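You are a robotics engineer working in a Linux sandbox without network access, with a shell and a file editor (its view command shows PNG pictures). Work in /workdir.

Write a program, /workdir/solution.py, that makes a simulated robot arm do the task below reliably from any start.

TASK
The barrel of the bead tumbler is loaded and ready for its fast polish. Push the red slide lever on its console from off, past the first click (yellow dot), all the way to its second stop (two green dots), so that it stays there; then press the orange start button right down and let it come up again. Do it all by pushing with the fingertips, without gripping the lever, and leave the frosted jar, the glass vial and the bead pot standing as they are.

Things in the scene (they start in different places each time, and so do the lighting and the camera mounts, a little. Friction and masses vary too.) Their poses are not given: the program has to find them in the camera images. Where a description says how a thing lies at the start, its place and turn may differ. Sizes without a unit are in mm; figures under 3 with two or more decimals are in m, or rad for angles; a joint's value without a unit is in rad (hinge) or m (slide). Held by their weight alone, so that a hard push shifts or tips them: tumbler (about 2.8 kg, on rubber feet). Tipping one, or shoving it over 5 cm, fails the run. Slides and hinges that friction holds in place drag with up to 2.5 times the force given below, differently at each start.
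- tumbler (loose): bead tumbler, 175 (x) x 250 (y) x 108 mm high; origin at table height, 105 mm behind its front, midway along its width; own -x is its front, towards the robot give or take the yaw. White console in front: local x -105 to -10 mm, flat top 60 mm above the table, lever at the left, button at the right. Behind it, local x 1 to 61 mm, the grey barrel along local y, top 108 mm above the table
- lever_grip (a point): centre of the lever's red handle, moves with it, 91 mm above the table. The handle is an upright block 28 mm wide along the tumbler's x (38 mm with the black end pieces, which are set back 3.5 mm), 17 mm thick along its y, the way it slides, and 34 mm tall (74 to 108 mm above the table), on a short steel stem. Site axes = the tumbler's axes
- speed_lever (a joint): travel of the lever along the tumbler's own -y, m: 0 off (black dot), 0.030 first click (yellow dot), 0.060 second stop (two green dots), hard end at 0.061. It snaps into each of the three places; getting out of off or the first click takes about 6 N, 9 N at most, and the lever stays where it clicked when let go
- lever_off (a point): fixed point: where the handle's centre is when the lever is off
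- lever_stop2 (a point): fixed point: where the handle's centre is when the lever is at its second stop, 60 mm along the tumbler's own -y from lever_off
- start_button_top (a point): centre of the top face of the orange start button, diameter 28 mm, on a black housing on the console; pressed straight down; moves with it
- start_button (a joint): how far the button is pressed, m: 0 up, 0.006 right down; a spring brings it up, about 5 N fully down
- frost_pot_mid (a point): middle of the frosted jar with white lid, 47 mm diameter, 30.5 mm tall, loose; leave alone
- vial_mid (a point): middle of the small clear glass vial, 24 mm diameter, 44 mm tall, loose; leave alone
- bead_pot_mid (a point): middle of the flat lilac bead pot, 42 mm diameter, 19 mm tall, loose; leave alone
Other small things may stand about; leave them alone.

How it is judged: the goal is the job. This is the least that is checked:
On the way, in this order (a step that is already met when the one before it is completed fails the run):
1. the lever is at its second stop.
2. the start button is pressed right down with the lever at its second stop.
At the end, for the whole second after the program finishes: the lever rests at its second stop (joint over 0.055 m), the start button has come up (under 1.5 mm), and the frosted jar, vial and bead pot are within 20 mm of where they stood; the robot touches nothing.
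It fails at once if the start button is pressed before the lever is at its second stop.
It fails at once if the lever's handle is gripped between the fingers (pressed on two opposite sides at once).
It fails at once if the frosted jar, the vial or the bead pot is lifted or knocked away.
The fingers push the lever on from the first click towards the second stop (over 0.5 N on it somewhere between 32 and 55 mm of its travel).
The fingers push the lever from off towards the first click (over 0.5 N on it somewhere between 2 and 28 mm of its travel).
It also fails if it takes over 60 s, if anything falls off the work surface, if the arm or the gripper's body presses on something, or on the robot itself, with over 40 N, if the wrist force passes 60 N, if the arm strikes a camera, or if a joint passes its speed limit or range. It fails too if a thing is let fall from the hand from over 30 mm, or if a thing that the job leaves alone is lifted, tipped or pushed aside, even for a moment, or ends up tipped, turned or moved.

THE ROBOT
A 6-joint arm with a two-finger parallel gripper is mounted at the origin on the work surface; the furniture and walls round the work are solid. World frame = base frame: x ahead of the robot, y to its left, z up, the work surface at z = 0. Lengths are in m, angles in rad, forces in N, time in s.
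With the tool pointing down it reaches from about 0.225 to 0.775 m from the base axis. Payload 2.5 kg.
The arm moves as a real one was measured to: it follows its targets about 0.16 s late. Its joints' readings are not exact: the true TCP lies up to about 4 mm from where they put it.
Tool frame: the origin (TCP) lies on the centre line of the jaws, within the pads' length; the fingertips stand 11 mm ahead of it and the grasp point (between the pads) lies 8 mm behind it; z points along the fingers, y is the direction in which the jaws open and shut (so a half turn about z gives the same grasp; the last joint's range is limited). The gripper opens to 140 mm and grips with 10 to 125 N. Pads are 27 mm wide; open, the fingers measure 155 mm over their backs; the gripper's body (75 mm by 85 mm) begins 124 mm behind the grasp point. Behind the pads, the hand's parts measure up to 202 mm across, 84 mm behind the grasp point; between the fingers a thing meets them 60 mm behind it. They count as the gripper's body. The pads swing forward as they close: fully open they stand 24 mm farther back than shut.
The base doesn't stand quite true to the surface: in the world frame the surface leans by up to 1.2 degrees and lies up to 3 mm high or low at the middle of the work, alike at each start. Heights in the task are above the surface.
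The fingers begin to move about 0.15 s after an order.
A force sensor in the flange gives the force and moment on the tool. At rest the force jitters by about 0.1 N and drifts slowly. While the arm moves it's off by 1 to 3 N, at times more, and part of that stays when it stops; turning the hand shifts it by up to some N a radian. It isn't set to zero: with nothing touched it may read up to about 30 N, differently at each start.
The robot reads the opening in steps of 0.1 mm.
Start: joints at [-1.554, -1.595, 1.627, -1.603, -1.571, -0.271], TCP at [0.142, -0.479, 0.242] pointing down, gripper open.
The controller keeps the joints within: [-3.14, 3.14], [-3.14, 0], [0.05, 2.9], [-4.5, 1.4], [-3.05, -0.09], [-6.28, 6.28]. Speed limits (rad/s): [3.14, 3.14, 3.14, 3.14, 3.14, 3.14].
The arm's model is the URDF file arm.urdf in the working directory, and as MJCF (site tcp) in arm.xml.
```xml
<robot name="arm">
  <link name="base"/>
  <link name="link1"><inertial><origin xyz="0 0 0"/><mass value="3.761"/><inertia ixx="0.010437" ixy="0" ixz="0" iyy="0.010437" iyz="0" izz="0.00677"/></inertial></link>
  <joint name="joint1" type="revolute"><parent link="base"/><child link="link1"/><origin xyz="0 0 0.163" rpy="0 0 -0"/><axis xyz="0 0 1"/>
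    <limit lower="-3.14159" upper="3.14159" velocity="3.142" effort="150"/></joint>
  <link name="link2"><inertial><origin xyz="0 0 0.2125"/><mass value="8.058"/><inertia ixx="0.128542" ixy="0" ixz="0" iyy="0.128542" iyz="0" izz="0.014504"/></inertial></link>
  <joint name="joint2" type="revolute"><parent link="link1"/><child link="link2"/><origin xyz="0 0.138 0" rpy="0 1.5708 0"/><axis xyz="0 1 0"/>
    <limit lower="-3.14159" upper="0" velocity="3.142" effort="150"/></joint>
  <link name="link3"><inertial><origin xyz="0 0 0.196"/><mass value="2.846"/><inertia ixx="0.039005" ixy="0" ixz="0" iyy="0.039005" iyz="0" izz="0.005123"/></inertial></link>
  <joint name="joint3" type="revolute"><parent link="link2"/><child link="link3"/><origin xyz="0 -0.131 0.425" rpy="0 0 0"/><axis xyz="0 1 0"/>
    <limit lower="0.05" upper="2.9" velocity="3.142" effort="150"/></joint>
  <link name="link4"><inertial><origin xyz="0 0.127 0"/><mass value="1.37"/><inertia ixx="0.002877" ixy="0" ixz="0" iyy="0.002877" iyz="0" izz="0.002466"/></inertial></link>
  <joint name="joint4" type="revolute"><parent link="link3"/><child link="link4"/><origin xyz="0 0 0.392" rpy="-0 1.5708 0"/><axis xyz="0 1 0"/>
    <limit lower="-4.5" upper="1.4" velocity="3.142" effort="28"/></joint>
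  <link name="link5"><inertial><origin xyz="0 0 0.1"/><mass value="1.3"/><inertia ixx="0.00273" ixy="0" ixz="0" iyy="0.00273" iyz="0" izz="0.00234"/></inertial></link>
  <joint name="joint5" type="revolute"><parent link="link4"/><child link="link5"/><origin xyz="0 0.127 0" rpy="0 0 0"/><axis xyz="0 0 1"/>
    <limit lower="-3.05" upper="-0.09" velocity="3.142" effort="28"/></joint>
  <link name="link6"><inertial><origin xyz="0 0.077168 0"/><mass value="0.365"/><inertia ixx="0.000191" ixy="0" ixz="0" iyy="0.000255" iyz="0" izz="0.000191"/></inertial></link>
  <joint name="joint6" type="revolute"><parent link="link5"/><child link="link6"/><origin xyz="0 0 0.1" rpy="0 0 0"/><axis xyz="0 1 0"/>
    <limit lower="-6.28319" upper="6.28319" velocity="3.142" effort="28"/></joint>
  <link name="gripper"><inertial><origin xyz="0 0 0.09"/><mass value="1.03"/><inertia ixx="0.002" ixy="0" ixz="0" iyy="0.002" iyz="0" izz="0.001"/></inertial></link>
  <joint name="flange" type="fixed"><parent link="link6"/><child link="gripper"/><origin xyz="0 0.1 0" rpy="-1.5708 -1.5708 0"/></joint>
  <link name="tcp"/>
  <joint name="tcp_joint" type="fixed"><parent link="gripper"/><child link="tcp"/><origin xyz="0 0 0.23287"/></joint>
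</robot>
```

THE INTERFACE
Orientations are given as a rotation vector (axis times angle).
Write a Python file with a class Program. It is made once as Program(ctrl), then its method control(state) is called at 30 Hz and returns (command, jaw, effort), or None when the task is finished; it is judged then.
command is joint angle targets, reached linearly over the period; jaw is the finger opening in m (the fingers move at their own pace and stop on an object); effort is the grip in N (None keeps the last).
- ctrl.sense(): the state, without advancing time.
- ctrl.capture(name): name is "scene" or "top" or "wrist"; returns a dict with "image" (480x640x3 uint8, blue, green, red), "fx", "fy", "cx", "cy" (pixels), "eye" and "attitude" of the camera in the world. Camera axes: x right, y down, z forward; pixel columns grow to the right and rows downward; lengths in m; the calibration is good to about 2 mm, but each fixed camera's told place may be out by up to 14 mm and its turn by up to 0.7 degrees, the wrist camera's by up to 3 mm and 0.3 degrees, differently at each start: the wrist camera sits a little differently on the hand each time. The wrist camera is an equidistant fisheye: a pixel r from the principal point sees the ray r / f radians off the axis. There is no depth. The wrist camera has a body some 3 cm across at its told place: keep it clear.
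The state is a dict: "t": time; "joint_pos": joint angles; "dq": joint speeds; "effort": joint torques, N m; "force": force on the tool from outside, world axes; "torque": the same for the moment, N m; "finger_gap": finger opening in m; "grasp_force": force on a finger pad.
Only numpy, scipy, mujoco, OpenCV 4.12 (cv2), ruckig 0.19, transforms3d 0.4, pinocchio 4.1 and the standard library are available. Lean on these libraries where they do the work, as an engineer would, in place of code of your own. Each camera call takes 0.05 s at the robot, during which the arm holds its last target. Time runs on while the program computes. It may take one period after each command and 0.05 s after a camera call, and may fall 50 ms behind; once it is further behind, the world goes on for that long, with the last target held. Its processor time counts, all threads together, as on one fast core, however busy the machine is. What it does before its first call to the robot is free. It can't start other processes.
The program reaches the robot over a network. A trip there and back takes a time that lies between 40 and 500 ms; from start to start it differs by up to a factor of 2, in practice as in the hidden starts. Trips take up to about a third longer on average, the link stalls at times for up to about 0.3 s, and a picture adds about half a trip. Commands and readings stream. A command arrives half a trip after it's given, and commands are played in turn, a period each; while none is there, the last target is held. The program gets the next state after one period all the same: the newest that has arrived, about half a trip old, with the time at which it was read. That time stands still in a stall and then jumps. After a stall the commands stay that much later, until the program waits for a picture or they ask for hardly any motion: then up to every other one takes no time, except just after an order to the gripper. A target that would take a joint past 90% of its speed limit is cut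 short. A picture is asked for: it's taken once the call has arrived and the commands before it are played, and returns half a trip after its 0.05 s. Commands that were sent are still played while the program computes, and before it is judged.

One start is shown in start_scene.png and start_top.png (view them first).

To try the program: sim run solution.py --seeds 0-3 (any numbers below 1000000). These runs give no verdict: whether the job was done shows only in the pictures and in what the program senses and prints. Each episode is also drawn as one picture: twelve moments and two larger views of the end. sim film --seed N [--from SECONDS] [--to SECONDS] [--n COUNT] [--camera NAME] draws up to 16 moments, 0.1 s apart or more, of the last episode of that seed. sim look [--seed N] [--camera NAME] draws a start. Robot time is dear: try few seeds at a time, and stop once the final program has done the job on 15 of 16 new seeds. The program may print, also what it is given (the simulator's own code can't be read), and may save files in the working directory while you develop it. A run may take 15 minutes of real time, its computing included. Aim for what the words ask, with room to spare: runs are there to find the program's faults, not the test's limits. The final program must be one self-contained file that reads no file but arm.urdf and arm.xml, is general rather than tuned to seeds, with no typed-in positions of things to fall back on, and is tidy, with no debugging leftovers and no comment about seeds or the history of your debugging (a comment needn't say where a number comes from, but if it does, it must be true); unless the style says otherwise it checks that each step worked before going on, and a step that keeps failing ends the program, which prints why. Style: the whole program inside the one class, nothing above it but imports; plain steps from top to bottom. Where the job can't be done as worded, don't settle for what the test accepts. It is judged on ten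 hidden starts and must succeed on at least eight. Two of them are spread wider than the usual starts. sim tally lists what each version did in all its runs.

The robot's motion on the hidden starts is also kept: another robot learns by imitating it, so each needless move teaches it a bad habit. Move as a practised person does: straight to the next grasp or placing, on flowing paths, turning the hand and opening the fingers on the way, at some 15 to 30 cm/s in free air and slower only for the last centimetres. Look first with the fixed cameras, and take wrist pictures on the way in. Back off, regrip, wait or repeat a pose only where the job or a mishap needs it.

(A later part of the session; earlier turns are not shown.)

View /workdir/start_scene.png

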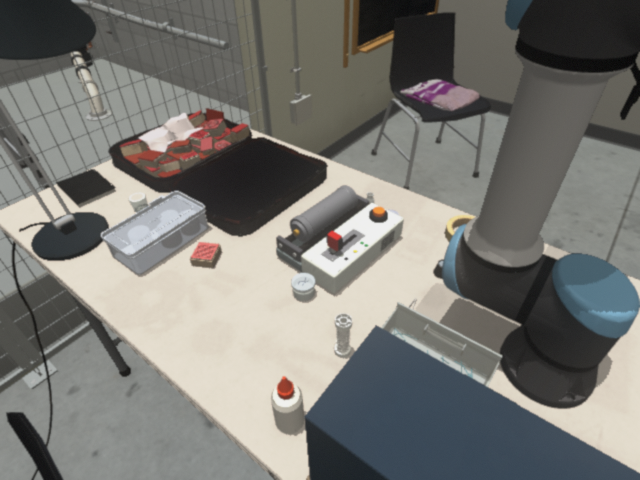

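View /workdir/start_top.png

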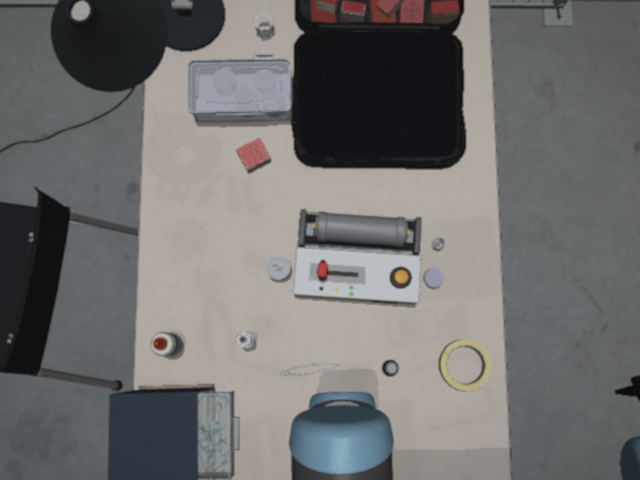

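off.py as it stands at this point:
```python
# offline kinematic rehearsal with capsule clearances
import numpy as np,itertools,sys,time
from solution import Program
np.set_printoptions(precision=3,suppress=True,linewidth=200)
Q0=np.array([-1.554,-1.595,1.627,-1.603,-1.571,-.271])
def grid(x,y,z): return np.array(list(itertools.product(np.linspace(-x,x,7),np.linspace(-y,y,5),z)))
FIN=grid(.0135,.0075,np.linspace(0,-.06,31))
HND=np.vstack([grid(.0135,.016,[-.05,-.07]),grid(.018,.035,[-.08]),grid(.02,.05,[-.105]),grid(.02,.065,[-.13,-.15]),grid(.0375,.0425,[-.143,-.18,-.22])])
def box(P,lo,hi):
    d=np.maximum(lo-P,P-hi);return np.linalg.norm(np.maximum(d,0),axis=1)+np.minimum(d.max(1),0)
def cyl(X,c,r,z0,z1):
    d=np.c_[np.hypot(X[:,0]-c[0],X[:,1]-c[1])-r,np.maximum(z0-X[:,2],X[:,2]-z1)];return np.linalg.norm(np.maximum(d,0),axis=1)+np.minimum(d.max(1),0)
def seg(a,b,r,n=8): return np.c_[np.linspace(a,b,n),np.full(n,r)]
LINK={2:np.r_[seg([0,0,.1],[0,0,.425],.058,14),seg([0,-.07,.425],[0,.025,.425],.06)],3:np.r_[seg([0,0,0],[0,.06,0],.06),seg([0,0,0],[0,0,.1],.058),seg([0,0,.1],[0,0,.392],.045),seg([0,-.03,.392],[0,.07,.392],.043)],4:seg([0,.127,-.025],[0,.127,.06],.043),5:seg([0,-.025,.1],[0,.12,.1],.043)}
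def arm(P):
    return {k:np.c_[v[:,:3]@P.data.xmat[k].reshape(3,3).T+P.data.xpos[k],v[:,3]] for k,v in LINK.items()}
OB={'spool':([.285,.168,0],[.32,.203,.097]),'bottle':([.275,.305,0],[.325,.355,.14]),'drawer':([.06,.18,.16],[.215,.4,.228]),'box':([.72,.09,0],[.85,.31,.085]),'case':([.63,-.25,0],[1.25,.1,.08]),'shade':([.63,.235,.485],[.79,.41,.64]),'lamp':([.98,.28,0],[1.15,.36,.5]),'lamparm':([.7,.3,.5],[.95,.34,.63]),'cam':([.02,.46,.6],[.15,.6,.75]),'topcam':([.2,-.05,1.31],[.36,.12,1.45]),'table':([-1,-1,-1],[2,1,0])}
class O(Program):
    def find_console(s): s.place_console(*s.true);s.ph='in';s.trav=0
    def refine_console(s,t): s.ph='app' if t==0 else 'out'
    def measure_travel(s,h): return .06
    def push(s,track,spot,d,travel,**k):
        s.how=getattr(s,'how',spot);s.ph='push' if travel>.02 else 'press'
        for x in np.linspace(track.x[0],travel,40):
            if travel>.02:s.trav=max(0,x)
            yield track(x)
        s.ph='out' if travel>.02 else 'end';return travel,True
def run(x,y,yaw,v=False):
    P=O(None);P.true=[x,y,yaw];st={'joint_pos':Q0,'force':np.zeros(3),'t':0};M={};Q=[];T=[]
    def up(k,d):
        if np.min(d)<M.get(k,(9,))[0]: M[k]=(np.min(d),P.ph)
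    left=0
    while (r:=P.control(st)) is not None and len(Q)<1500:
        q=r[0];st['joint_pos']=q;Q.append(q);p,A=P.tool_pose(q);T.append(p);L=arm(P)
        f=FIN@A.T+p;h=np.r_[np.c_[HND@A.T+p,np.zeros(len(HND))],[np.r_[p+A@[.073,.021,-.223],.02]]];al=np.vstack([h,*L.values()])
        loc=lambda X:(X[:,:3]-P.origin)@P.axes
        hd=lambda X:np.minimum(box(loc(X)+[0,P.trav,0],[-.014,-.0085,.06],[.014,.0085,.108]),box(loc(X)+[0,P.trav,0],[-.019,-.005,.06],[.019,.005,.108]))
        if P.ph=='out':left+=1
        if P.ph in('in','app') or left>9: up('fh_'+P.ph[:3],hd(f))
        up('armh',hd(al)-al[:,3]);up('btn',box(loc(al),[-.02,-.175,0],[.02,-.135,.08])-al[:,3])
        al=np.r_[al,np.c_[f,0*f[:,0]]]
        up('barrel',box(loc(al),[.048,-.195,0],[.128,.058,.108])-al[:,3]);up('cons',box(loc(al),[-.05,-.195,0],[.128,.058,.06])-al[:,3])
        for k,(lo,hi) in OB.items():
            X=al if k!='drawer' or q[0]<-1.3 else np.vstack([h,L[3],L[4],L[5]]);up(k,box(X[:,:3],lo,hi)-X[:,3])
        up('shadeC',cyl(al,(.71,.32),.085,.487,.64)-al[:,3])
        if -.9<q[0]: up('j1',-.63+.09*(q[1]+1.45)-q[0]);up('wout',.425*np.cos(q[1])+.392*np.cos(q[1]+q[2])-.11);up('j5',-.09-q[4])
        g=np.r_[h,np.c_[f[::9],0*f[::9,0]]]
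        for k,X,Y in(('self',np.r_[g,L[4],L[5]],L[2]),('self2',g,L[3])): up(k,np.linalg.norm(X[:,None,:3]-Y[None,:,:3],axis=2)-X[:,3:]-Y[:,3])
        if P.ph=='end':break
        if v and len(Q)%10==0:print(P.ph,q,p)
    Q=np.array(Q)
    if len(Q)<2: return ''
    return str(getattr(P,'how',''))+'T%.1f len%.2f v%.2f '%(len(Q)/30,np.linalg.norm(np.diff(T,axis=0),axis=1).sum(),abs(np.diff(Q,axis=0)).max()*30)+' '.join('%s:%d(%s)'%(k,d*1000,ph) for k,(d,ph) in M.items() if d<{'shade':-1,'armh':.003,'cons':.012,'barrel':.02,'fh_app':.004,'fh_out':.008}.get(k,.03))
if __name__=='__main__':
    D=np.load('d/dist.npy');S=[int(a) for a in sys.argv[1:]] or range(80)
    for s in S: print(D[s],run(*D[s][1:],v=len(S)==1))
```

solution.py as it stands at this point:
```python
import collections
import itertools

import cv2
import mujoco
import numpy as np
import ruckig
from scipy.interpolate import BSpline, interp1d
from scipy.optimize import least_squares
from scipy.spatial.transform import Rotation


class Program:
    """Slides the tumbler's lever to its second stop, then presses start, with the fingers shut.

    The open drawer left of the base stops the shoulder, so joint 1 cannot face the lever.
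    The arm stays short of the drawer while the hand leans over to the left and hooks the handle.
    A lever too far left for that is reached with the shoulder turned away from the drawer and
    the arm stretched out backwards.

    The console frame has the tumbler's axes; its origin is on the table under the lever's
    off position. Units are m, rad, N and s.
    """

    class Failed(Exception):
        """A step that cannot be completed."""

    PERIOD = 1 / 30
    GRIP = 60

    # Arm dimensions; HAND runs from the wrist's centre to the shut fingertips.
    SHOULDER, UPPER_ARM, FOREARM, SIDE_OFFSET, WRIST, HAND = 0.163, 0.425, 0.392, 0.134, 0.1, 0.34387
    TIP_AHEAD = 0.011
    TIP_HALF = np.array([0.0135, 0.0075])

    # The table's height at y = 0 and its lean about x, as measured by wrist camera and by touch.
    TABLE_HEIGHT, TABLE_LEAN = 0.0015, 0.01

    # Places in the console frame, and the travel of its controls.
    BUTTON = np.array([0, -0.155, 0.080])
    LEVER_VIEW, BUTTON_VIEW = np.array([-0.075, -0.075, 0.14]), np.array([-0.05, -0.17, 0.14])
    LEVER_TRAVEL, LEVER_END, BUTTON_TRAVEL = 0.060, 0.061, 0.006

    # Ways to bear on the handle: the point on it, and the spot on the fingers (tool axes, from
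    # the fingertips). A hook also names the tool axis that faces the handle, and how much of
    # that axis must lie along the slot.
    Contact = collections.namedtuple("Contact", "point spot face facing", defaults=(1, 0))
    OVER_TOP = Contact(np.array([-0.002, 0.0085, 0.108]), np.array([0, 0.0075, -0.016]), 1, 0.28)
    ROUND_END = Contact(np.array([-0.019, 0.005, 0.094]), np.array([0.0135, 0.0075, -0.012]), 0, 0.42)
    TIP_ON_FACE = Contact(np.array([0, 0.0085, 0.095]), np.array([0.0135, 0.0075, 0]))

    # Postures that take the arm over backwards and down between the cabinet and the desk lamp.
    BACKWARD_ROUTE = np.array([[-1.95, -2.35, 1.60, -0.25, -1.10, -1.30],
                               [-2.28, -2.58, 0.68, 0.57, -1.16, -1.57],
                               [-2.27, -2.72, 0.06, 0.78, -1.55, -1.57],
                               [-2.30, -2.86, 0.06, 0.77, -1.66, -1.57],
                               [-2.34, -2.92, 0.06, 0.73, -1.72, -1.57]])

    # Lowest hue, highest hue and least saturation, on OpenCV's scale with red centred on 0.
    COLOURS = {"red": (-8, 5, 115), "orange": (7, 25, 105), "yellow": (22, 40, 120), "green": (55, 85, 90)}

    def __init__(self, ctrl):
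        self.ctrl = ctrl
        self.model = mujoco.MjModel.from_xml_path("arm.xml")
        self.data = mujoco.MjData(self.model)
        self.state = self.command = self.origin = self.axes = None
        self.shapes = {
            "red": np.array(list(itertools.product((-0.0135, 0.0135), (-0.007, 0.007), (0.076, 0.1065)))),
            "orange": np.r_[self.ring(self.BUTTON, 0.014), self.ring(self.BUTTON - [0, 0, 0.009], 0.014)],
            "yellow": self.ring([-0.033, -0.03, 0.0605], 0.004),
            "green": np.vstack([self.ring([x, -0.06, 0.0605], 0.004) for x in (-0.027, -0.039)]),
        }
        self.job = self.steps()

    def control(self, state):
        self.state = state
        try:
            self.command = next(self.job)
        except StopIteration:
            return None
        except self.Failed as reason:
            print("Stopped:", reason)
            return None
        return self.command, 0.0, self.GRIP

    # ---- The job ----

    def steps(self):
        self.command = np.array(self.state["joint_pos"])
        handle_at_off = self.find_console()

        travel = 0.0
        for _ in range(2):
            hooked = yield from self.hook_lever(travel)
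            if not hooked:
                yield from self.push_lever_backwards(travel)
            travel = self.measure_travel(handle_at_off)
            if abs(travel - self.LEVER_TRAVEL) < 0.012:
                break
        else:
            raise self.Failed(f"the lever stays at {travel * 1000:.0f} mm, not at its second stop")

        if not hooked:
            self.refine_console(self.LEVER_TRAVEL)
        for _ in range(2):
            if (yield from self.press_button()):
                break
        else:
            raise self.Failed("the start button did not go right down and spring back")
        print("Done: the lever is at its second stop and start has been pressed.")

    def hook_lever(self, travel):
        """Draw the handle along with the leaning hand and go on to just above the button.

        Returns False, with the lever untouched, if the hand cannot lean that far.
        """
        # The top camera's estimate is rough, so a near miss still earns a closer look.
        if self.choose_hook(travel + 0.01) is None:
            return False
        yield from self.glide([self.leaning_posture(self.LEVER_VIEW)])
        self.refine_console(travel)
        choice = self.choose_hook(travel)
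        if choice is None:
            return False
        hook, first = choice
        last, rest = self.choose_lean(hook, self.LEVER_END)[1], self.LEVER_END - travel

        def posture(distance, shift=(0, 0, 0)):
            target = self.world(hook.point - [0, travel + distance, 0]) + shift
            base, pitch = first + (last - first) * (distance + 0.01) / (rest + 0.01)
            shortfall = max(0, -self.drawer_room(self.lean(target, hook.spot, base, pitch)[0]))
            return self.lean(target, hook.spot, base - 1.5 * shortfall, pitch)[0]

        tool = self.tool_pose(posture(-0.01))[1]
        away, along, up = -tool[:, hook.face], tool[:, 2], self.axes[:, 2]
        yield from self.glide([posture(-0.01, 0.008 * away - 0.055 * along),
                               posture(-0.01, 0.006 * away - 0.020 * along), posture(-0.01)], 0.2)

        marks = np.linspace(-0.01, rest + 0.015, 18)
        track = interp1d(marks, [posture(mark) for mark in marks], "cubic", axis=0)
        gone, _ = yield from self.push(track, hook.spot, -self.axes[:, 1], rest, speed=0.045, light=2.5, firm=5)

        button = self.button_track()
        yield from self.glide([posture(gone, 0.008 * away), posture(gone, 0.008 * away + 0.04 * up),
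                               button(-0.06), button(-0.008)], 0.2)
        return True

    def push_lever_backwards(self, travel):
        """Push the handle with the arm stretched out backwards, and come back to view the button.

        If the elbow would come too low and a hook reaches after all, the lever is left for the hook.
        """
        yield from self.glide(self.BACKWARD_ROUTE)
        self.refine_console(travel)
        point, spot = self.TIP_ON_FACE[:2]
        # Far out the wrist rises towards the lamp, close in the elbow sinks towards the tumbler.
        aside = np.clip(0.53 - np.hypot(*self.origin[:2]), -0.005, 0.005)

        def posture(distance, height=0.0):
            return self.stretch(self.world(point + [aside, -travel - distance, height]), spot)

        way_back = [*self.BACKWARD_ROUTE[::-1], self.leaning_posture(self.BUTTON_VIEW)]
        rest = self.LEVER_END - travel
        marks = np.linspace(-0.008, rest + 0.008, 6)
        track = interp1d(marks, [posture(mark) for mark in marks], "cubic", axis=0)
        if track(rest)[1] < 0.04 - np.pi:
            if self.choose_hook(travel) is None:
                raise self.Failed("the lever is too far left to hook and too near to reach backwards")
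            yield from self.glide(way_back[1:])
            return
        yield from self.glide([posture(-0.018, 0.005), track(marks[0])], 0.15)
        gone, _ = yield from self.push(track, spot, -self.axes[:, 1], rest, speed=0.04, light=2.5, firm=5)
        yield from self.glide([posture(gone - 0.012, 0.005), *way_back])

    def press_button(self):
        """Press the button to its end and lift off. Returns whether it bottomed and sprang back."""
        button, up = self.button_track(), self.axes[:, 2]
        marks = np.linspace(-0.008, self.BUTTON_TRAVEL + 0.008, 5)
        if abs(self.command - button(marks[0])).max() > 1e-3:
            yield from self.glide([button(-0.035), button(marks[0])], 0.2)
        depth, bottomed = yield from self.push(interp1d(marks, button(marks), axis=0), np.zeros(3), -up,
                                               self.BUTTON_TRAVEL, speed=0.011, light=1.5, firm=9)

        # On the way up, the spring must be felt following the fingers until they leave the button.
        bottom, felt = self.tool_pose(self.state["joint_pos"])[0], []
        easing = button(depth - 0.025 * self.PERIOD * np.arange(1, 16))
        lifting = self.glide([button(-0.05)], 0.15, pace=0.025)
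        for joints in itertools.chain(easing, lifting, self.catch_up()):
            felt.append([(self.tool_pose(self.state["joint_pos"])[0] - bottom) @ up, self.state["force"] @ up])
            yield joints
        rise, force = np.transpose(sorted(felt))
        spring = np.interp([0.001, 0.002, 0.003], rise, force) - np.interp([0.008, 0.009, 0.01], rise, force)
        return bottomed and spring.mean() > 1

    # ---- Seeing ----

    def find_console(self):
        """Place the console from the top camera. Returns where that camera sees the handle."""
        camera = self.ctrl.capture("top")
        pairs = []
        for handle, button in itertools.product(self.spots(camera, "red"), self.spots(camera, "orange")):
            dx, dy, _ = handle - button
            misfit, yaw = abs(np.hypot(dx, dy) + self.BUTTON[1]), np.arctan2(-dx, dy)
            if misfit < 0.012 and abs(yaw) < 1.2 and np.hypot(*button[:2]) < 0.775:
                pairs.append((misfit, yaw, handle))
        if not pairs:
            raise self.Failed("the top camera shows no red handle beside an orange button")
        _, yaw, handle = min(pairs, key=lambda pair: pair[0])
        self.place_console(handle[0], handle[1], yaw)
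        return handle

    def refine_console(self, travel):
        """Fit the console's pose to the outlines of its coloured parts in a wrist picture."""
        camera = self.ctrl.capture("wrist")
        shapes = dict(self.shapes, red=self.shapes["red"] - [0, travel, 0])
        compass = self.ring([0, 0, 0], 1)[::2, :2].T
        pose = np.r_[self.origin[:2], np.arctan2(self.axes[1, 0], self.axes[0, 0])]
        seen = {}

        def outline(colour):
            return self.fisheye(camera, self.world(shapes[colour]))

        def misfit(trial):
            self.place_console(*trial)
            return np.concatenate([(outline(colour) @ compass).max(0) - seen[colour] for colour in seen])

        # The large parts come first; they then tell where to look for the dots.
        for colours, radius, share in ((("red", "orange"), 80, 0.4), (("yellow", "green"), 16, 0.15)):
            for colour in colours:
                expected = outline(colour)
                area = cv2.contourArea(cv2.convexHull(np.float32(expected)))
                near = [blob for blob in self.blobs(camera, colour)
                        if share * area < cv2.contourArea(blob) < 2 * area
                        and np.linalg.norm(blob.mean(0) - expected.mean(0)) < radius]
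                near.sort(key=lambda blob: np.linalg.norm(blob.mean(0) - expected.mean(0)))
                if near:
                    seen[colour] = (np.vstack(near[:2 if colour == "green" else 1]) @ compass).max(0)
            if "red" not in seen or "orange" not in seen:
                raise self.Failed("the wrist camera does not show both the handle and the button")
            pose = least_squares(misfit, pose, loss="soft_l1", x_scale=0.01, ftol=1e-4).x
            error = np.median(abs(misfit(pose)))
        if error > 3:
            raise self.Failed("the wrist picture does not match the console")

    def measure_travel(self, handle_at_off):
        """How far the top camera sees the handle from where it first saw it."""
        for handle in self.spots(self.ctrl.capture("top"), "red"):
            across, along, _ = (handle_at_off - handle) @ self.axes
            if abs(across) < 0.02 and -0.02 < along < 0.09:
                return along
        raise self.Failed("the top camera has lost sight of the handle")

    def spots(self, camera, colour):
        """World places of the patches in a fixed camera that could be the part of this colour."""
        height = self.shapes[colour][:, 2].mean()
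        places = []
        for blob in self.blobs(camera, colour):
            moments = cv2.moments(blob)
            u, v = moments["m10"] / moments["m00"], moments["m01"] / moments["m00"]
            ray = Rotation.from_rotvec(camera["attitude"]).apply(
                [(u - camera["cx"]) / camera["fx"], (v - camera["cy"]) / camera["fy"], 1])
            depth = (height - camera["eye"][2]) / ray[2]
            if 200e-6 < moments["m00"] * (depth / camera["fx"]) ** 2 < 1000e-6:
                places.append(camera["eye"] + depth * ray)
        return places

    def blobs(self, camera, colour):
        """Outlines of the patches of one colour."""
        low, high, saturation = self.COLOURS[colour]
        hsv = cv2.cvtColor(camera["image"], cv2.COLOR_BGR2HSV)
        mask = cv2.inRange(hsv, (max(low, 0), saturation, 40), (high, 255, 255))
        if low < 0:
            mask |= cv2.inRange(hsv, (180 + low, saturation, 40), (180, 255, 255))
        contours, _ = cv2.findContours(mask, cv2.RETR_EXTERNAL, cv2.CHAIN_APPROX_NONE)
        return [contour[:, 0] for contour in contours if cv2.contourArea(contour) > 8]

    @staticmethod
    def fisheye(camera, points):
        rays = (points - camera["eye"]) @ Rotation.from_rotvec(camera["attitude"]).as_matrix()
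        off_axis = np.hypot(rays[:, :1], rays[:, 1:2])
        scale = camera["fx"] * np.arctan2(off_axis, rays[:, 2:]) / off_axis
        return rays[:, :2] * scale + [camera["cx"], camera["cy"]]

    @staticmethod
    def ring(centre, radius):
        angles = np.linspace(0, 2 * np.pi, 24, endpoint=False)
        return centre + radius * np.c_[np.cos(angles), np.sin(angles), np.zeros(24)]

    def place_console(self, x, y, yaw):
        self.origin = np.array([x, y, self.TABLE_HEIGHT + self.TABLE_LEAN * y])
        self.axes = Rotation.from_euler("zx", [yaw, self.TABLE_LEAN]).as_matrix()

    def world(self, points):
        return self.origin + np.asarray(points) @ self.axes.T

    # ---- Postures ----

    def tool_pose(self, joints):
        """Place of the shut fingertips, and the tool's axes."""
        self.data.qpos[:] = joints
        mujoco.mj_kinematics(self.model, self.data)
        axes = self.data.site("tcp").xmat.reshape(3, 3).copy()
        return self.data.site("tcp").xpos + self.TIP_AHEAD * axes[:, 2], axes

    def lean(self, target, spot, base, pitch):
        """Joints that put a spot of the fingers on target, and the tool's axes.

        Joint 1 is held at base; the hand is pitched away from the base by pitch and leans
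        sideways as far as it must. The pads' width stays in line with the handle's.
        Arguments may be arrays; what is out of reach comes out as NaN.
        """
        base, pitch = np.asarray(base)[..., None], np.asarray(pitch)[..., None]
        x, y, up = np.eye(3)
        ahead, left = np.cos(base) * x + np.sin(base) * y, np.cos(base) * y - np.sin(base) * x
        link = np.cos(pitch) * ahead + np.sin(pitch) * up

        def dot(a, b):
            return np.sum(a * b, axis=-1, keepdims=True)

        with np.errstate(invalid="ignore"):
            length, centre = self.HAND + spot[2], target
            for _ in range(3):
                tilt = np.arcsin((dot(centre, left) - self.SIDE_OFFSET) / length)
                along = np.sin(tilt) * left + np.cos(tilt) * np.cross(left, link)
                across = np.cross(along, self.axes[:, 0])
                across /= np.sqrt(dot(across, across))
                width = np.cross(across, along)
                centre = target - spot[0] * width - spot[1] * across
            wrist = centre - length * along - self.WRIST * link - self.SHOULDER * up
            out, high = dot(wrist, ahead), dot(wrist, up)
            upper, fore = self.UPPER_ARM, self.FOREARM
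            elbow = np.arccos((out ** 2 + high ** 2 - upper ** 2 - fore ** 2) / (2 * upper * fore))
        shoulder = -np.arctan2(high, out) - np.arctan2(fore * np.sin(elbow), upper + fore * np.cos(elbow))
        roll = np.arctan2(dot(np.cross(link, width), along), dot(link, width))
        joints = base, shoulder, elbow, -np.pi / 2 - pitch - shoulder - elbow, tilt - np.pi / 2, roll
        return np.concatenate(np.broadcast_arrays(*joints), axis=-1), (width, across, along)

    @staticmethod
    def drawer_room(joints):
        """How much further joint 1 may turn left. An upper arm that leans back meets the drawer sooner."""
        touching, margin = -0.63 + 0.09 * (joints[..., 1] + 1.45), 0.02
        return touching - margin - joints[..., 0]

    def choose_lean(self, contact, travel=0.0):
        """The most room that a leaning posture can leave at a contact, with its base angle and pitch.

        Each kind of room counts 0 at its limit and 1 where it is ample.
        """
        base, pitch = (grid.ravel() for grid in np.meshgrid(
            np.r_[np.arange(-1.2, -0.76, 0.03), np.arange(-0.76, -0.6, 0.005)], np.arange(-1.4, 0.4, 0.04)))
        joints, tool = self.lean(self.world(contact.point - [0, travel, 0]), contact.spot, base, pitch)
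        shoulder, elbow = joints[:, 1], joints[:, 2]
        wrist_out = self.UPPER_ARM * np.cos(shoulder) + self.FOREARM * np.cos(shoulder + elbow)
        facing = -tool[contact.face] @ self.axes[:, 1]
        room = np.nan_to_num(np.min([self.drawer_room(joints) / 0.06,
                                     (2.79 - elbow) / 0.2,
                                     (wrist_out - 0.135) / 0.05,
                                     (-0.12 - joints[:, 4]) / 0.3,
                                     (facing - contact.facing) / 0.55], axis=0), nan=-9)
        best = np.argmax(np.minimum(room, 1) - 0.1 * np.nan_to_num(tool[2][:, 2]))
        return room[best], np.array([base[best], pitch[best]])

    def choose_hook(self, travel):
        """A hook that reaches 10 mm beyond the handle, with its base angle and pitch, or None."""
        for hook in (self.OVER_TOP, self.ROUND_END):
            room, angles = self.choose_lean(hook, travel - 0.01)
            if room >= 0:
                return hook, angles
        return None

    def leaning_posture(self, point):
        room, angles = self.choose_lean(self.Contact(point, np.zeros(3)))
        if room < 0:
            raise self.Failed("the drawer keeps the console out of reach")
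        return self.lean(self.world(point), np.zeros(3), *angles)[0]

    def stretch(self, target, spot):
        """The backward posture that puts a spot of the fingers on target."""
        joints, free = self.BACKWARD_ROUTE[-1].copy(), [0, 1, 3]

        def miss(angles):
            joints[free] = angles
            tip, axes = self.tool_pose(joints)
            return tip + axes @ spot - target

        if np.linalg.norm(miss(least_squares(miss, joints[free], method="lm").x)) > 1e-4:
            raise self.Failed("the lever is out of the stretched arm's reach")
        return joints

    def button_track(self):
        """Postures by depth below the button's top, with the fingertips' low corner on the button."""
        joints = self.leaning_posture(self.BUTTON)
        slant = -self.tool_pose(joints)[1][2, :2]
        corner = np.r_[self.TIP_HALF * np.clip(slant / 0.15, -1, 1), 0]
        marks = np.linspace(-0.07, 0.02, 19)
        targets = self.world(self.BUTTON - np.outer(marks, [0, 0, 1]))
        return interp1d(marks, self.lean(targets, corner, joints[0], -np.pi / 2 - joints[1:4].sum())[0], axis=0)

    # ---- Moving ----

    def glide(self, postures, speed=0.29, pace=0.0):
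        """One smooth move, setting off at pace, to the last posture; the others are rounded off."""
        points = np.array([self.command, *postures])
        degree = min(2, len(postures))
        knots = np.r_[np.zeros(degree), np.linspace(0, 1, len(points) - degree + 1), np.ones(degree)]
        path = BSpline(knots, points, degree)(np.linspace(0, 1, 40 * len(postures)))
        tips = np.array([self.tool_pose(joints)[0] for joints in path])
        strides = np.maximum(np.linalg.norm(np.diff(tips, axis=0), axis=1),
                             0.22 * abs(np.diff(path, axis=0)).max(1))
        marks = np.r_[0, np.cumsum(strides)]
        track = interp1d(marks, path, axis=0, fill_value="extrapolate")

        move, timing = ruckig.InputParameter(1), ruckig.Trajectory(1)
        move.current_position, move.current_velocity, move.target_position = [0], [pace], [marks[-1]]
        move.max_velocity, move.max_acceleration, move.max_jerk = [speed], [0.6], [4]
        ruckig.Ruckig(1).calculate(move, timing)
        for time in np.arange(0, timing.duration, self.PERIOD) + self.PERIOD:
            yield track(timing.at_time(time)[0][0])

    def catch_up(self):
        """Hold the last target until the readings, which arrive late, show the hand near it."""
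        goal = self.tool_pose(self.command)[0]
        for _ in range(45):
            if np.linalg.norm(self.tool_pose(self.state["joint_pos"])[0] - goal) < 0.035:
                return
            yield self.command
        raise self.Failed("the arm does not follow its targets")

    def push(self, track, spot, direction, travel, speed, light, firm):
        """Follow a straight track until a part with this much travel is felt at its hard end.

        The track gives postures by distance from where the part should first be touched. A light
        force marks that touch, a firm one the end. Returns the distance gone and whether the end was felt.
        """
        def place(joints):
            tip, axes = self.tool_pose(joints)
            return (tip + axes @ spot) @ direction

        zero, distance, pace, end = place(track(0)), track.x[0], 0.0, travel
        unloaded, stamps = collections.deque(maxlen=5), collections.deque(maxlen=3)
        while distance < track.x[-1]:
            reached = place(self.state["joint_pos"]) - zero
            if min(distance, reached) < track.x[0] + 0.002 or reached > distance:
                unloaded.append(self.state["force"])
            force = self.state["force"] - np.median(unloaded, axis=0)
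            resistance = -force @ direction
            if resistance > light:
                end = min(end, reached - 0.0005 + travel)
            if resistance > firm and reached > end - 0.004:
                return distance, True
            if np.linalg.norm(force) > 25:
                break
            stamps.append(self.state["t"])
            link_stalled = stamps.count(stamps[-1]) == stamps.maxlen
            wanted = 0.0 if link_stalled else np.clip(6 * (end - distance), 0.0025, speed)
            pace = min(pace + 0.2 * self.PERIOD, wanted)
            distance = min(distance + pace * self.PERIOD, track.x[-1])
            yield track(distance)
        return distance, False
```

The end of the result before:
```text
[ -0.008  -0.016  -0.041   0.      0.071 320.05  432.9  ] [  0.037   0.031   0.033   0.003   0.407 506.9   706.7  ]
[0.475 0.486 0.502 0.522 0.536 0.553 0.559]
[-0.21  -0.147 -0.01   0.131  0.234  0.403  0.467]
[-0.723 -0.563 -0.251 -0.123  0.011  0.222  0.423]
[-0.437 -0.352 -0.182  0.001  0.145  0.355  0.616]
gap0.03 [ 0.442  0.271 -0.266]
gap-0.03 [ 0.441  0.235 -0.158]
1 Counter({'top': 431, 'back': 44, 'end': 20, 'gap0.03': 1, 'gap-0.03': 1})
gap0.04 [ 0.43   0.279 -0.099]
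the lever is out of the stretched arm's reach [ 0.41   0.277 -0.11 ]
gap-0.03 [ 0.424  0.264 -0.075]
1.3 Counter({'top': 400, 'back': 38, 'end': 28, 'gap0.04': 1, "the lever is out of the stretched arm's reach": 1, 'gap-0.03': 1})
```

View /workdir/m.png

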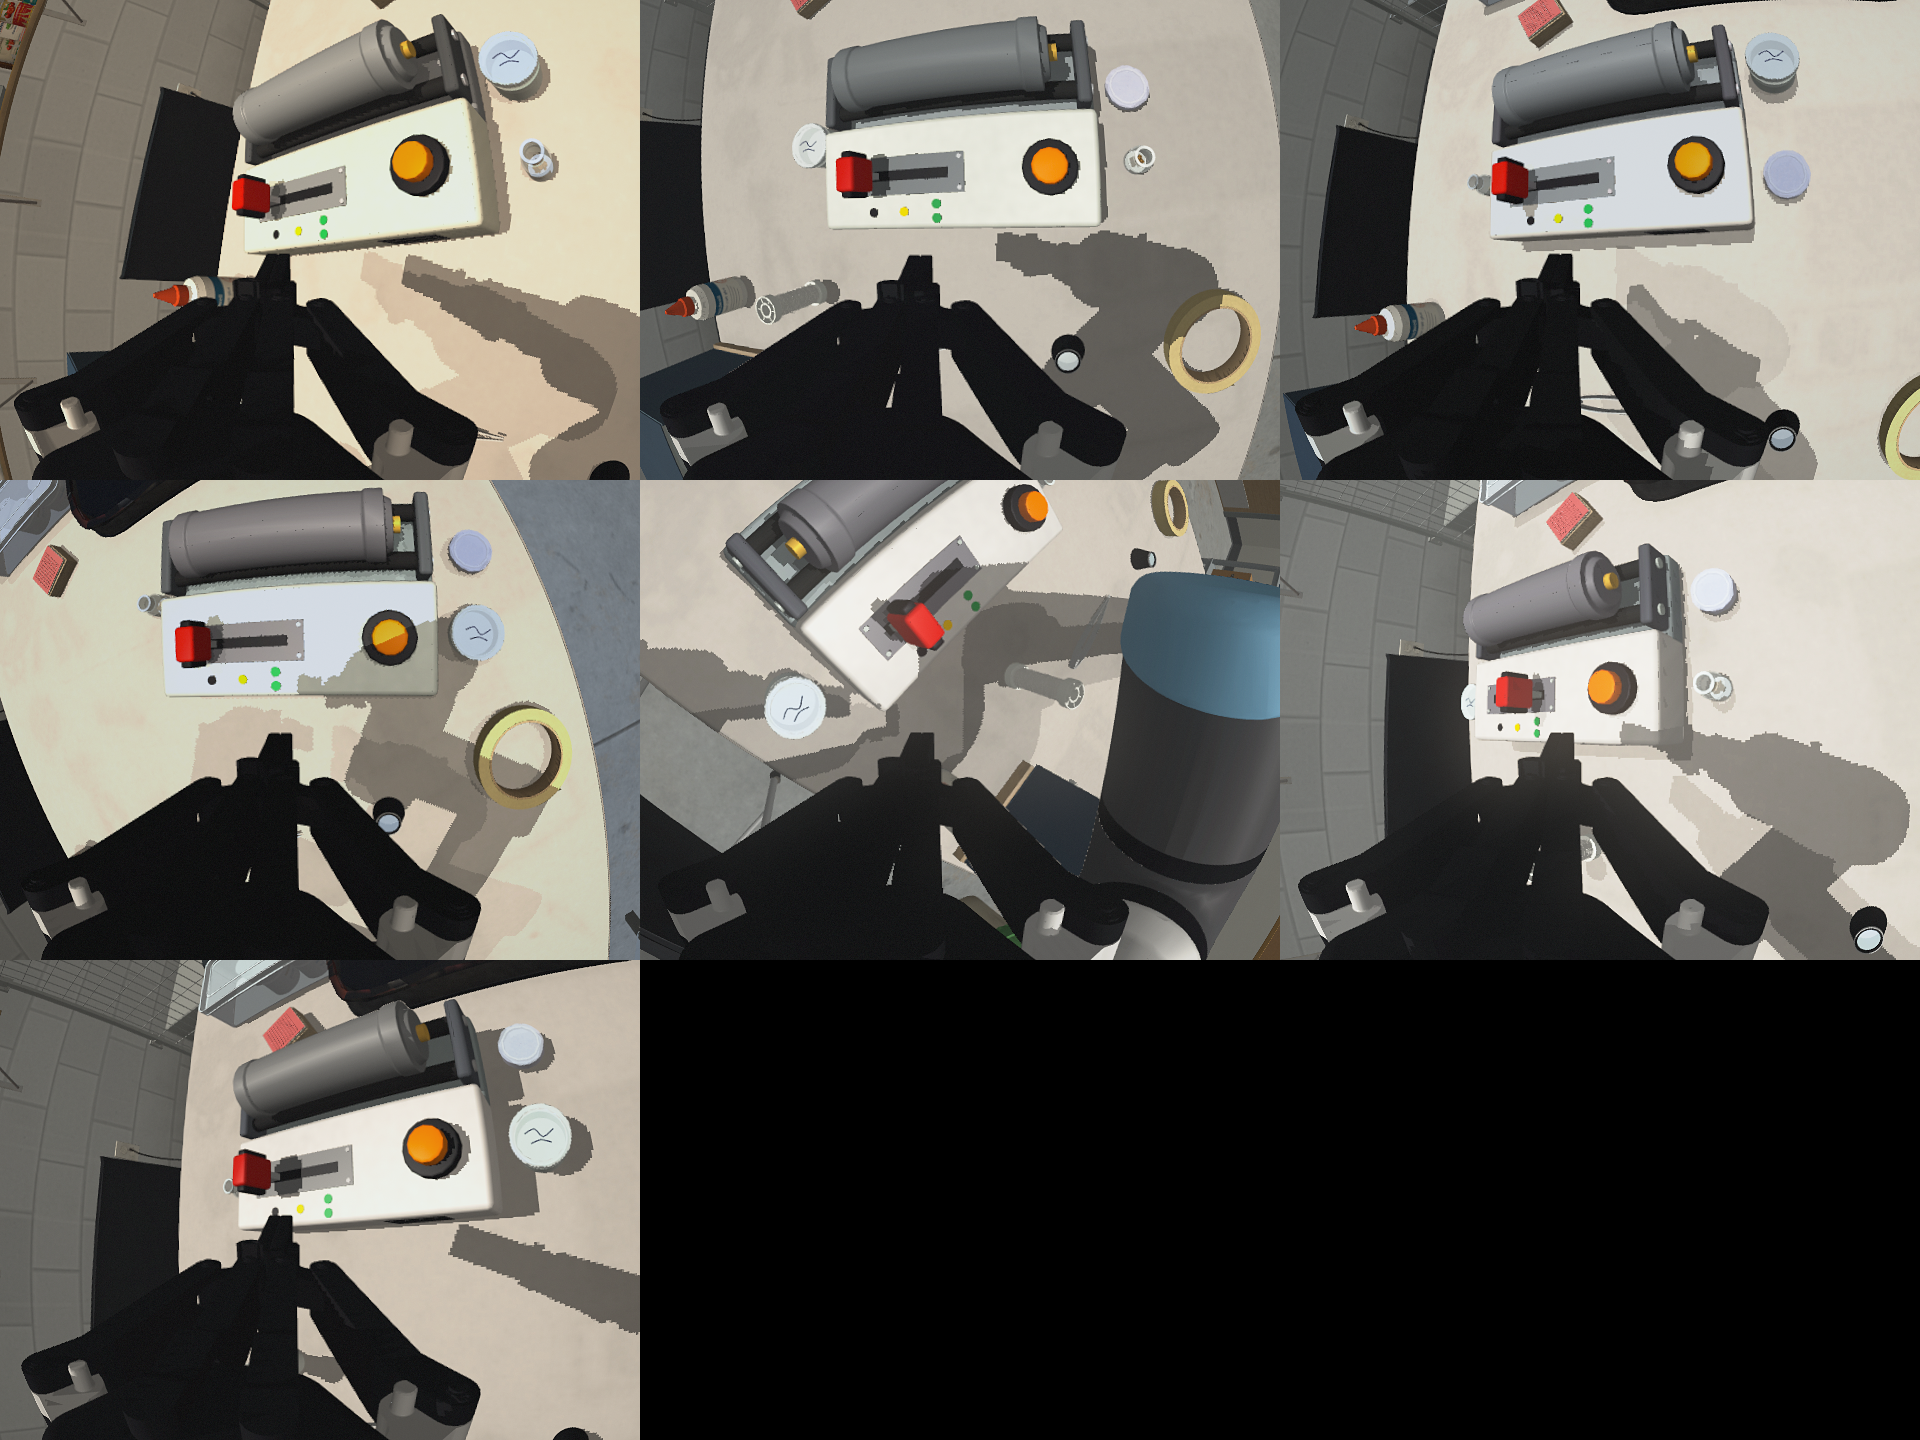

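```bash
cd /workdir; python3 - <<'E'
s=open('solution.py').read()
def rep(a,b):
    global s
    assert a in s,a;s=s.replace(a,b)
rep("[-2.34, -2.92, 0.06, 0.73, -1.72, -1.57]","[-2.35, -2.96, 0.06, 0.64, -1.72, -1.57]")
rep("[-2.30, -2.86, 0.06, 0.77, -1.66, -1.57]","[-2.30, -2.87, 0.06, 0.74, -1.66, -1.57]")
rep('''        yield from self.glide(self.BACKWARD_ROUTE)
''','''        # Once it is below the lamp, the arm swings on towards the lever to get it in view.
        view = self.BACKWARD_ROUTE[-1].copy()
        view[0] -= max(0.005, 0.53 - np.arctan2(self.origin[1], self.origin[0]))
        yield from self.glide([*self.BACKWARD_ROUTE, view])
''')
rep('''            return np.concatenate([(outline(colour) @ compass).max(0) - seen[colour] for colour in seen])
''','''            pixels = [(outline(colour) @ compass).max(0) - seen[colour] for colour in seen]
            return np.append(pixels, (trial[2] - known_yaw) / 0.02)
''')
rep('''        pose = np.r_[self.origin[:2], np.arctan2(self.axes[1, 0], self.axes[0, 0])]
        seen = {}
''','''        known_yaw = np.arctan2(self.axes[1, 0], self.axes[0, 0])
        pose, seen = np.r_[self.origin[:2], known_yaw], {}
''')
rep('''            if "red" not in seen or "orange" not in seen:
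                raise self.Failed("the wrist camera does not show both the handle and the button")''','''            if "red" not in seen:
                raise self.Failed("the wrist camera does not show the handle")''')
rep("if error > 3:","if len(seen) < 2 or error > 3:")
rep("if share * area < cv2.contourArea(blob) < 2 * area\n","if share * area < cv2.contourArea(blob) < 2 * area and blob.min() > 0\n")
open('solution.py','w').write(s)
import cv2,numpy as np
D=np.load('d/dist.npy')
for s,x,y,yaw in D[np.argsort(D[:,1]*.78-D[:,2]*.63)][:22]:
    g=cv2.imread('L/t%d.png'%s,0)[322:368,228:275].astype(float);print(int(s),round(x,3),round(y,3),int(abs(cv2.Laplacian(g,-1)).max()))
I=[cv2.imread('L/t%d.png'%s)[200:400,140:340] for s in D[np.argsort(D[:,1]*.78-D[:,2]*.63)][:21,0]]
cv2.imwrite('m.png',np.vstack([np.hstack(I[r:r+7]) for r in(0,7,14)]))
E
export OMP_NUM_THREADS=1; python3 off.py 5 13 19 21 32 40 47 55 59 71 77 35 66
```

View /workdir/m.png

```text
61 0.35 0.26 112
19 0.434 0.305 64
15 0.44 0.302 10
5 0.444 0.296 82
59 0.386 0.22 110
8 0.414 0.249 10
47 0.431 0.266 10
12 0.443 0.275 58
71 0.408 0.221 9
55 0.433 0.237 9
66 0.401 0.187 77
35 0.396 0.179 99
77 0.419 0.207 48
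41 0.396 0.17 62
13 0.474 0.265 68
65 0.473 0.257 72
49 0.441 0.217 54
39 0.423 0.189 10
7 0.458 0.201 56
32 0.499 0.247 53
70 0.439 0.171 47
33 0.456 0.182 59
[ 5.     0.444  0.296 -0.305] [0.013 0.007 0.   ]T13.6 len2.49 v1.24 fh_in:15(in) btn:29(press) barrel:3(push) bottle:-3(push) drawer:19(in) self2:15(push) fh_app:1(app)
[13.     0.474  0.265 -0.092] [0.013 0.007 0.   ]T14.0 len2.57 v1.28 btn:27(press) barrel:13(push) drawer:19(in) shadeC:20(app) self2:15(in)
[19.     0.434  0.305  0.123] [0.013 0.007 0.   ]T13.7 len2.52 v1.27 fh_in:16(in) btn:23(press) barrel:7(push) bottle:18(push) drawer:15(app) self2:15(in) fh_app:0(app)
[21.     0.479  0.197 -0.263] [0.013 0.007 0.   ]T14.2 len2.65 v1.26 barrel:0(push) drawer:19(in) shadeC:25(in) self2:15(push)
[32.     0.499  0.247 -0.35 ] [0.013 0.007 0.   ]T14.2 len2.61 v1.26 drawer:19(out) shadeC:6(app) self2:15(in)
[40.     0.517  0.157 -0.437] [0.013 0.007 0.   ]T17.1 len3.32 v1.27 barrel:12(push) drawer:19(out) shadeC:19(app) self2:15(out)
[47.     0.431  0.266  0.294] [0.013 0.007 0.   ]T16.6 len3.14 v1.28 btn:24(press) barrel:4(push) bottle:19(push) drawer:19(app) self2:15(push)
[55.     0.433  0.237 -0.063] [ 0.013  0.007 -0.012]T9.1 len1.13 v0.91 btn:19(app) cons:3(app) spool:-1(app) fh_out:6(out)
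[59.     0.386  0.22   0.187] [ 0.     0.007 -0.016]T8.3 len1.09 v0.89 spool:22(push)
[71.     0.408  0.221  0.337] [ 0.     0.007 -0.016]T8.4 len1.10 v0.91 btn:28(press) j1:28(app) fh_app:3(app)
[77.     0.419  0.207 -0.002] [ 0.     0.007 -0.016]T8.5 len1.10 v0.91 j1:20(app) fh_app:3(app)
[35.     0.396  0.179  0.302] [ 0.     0.007 -0.016]T8.2 len1.05 v0.74 
[66.     0.401  0.187  0.218] [ 0.     0.007 -0.016]T8.2 len1.06 v0.84
```

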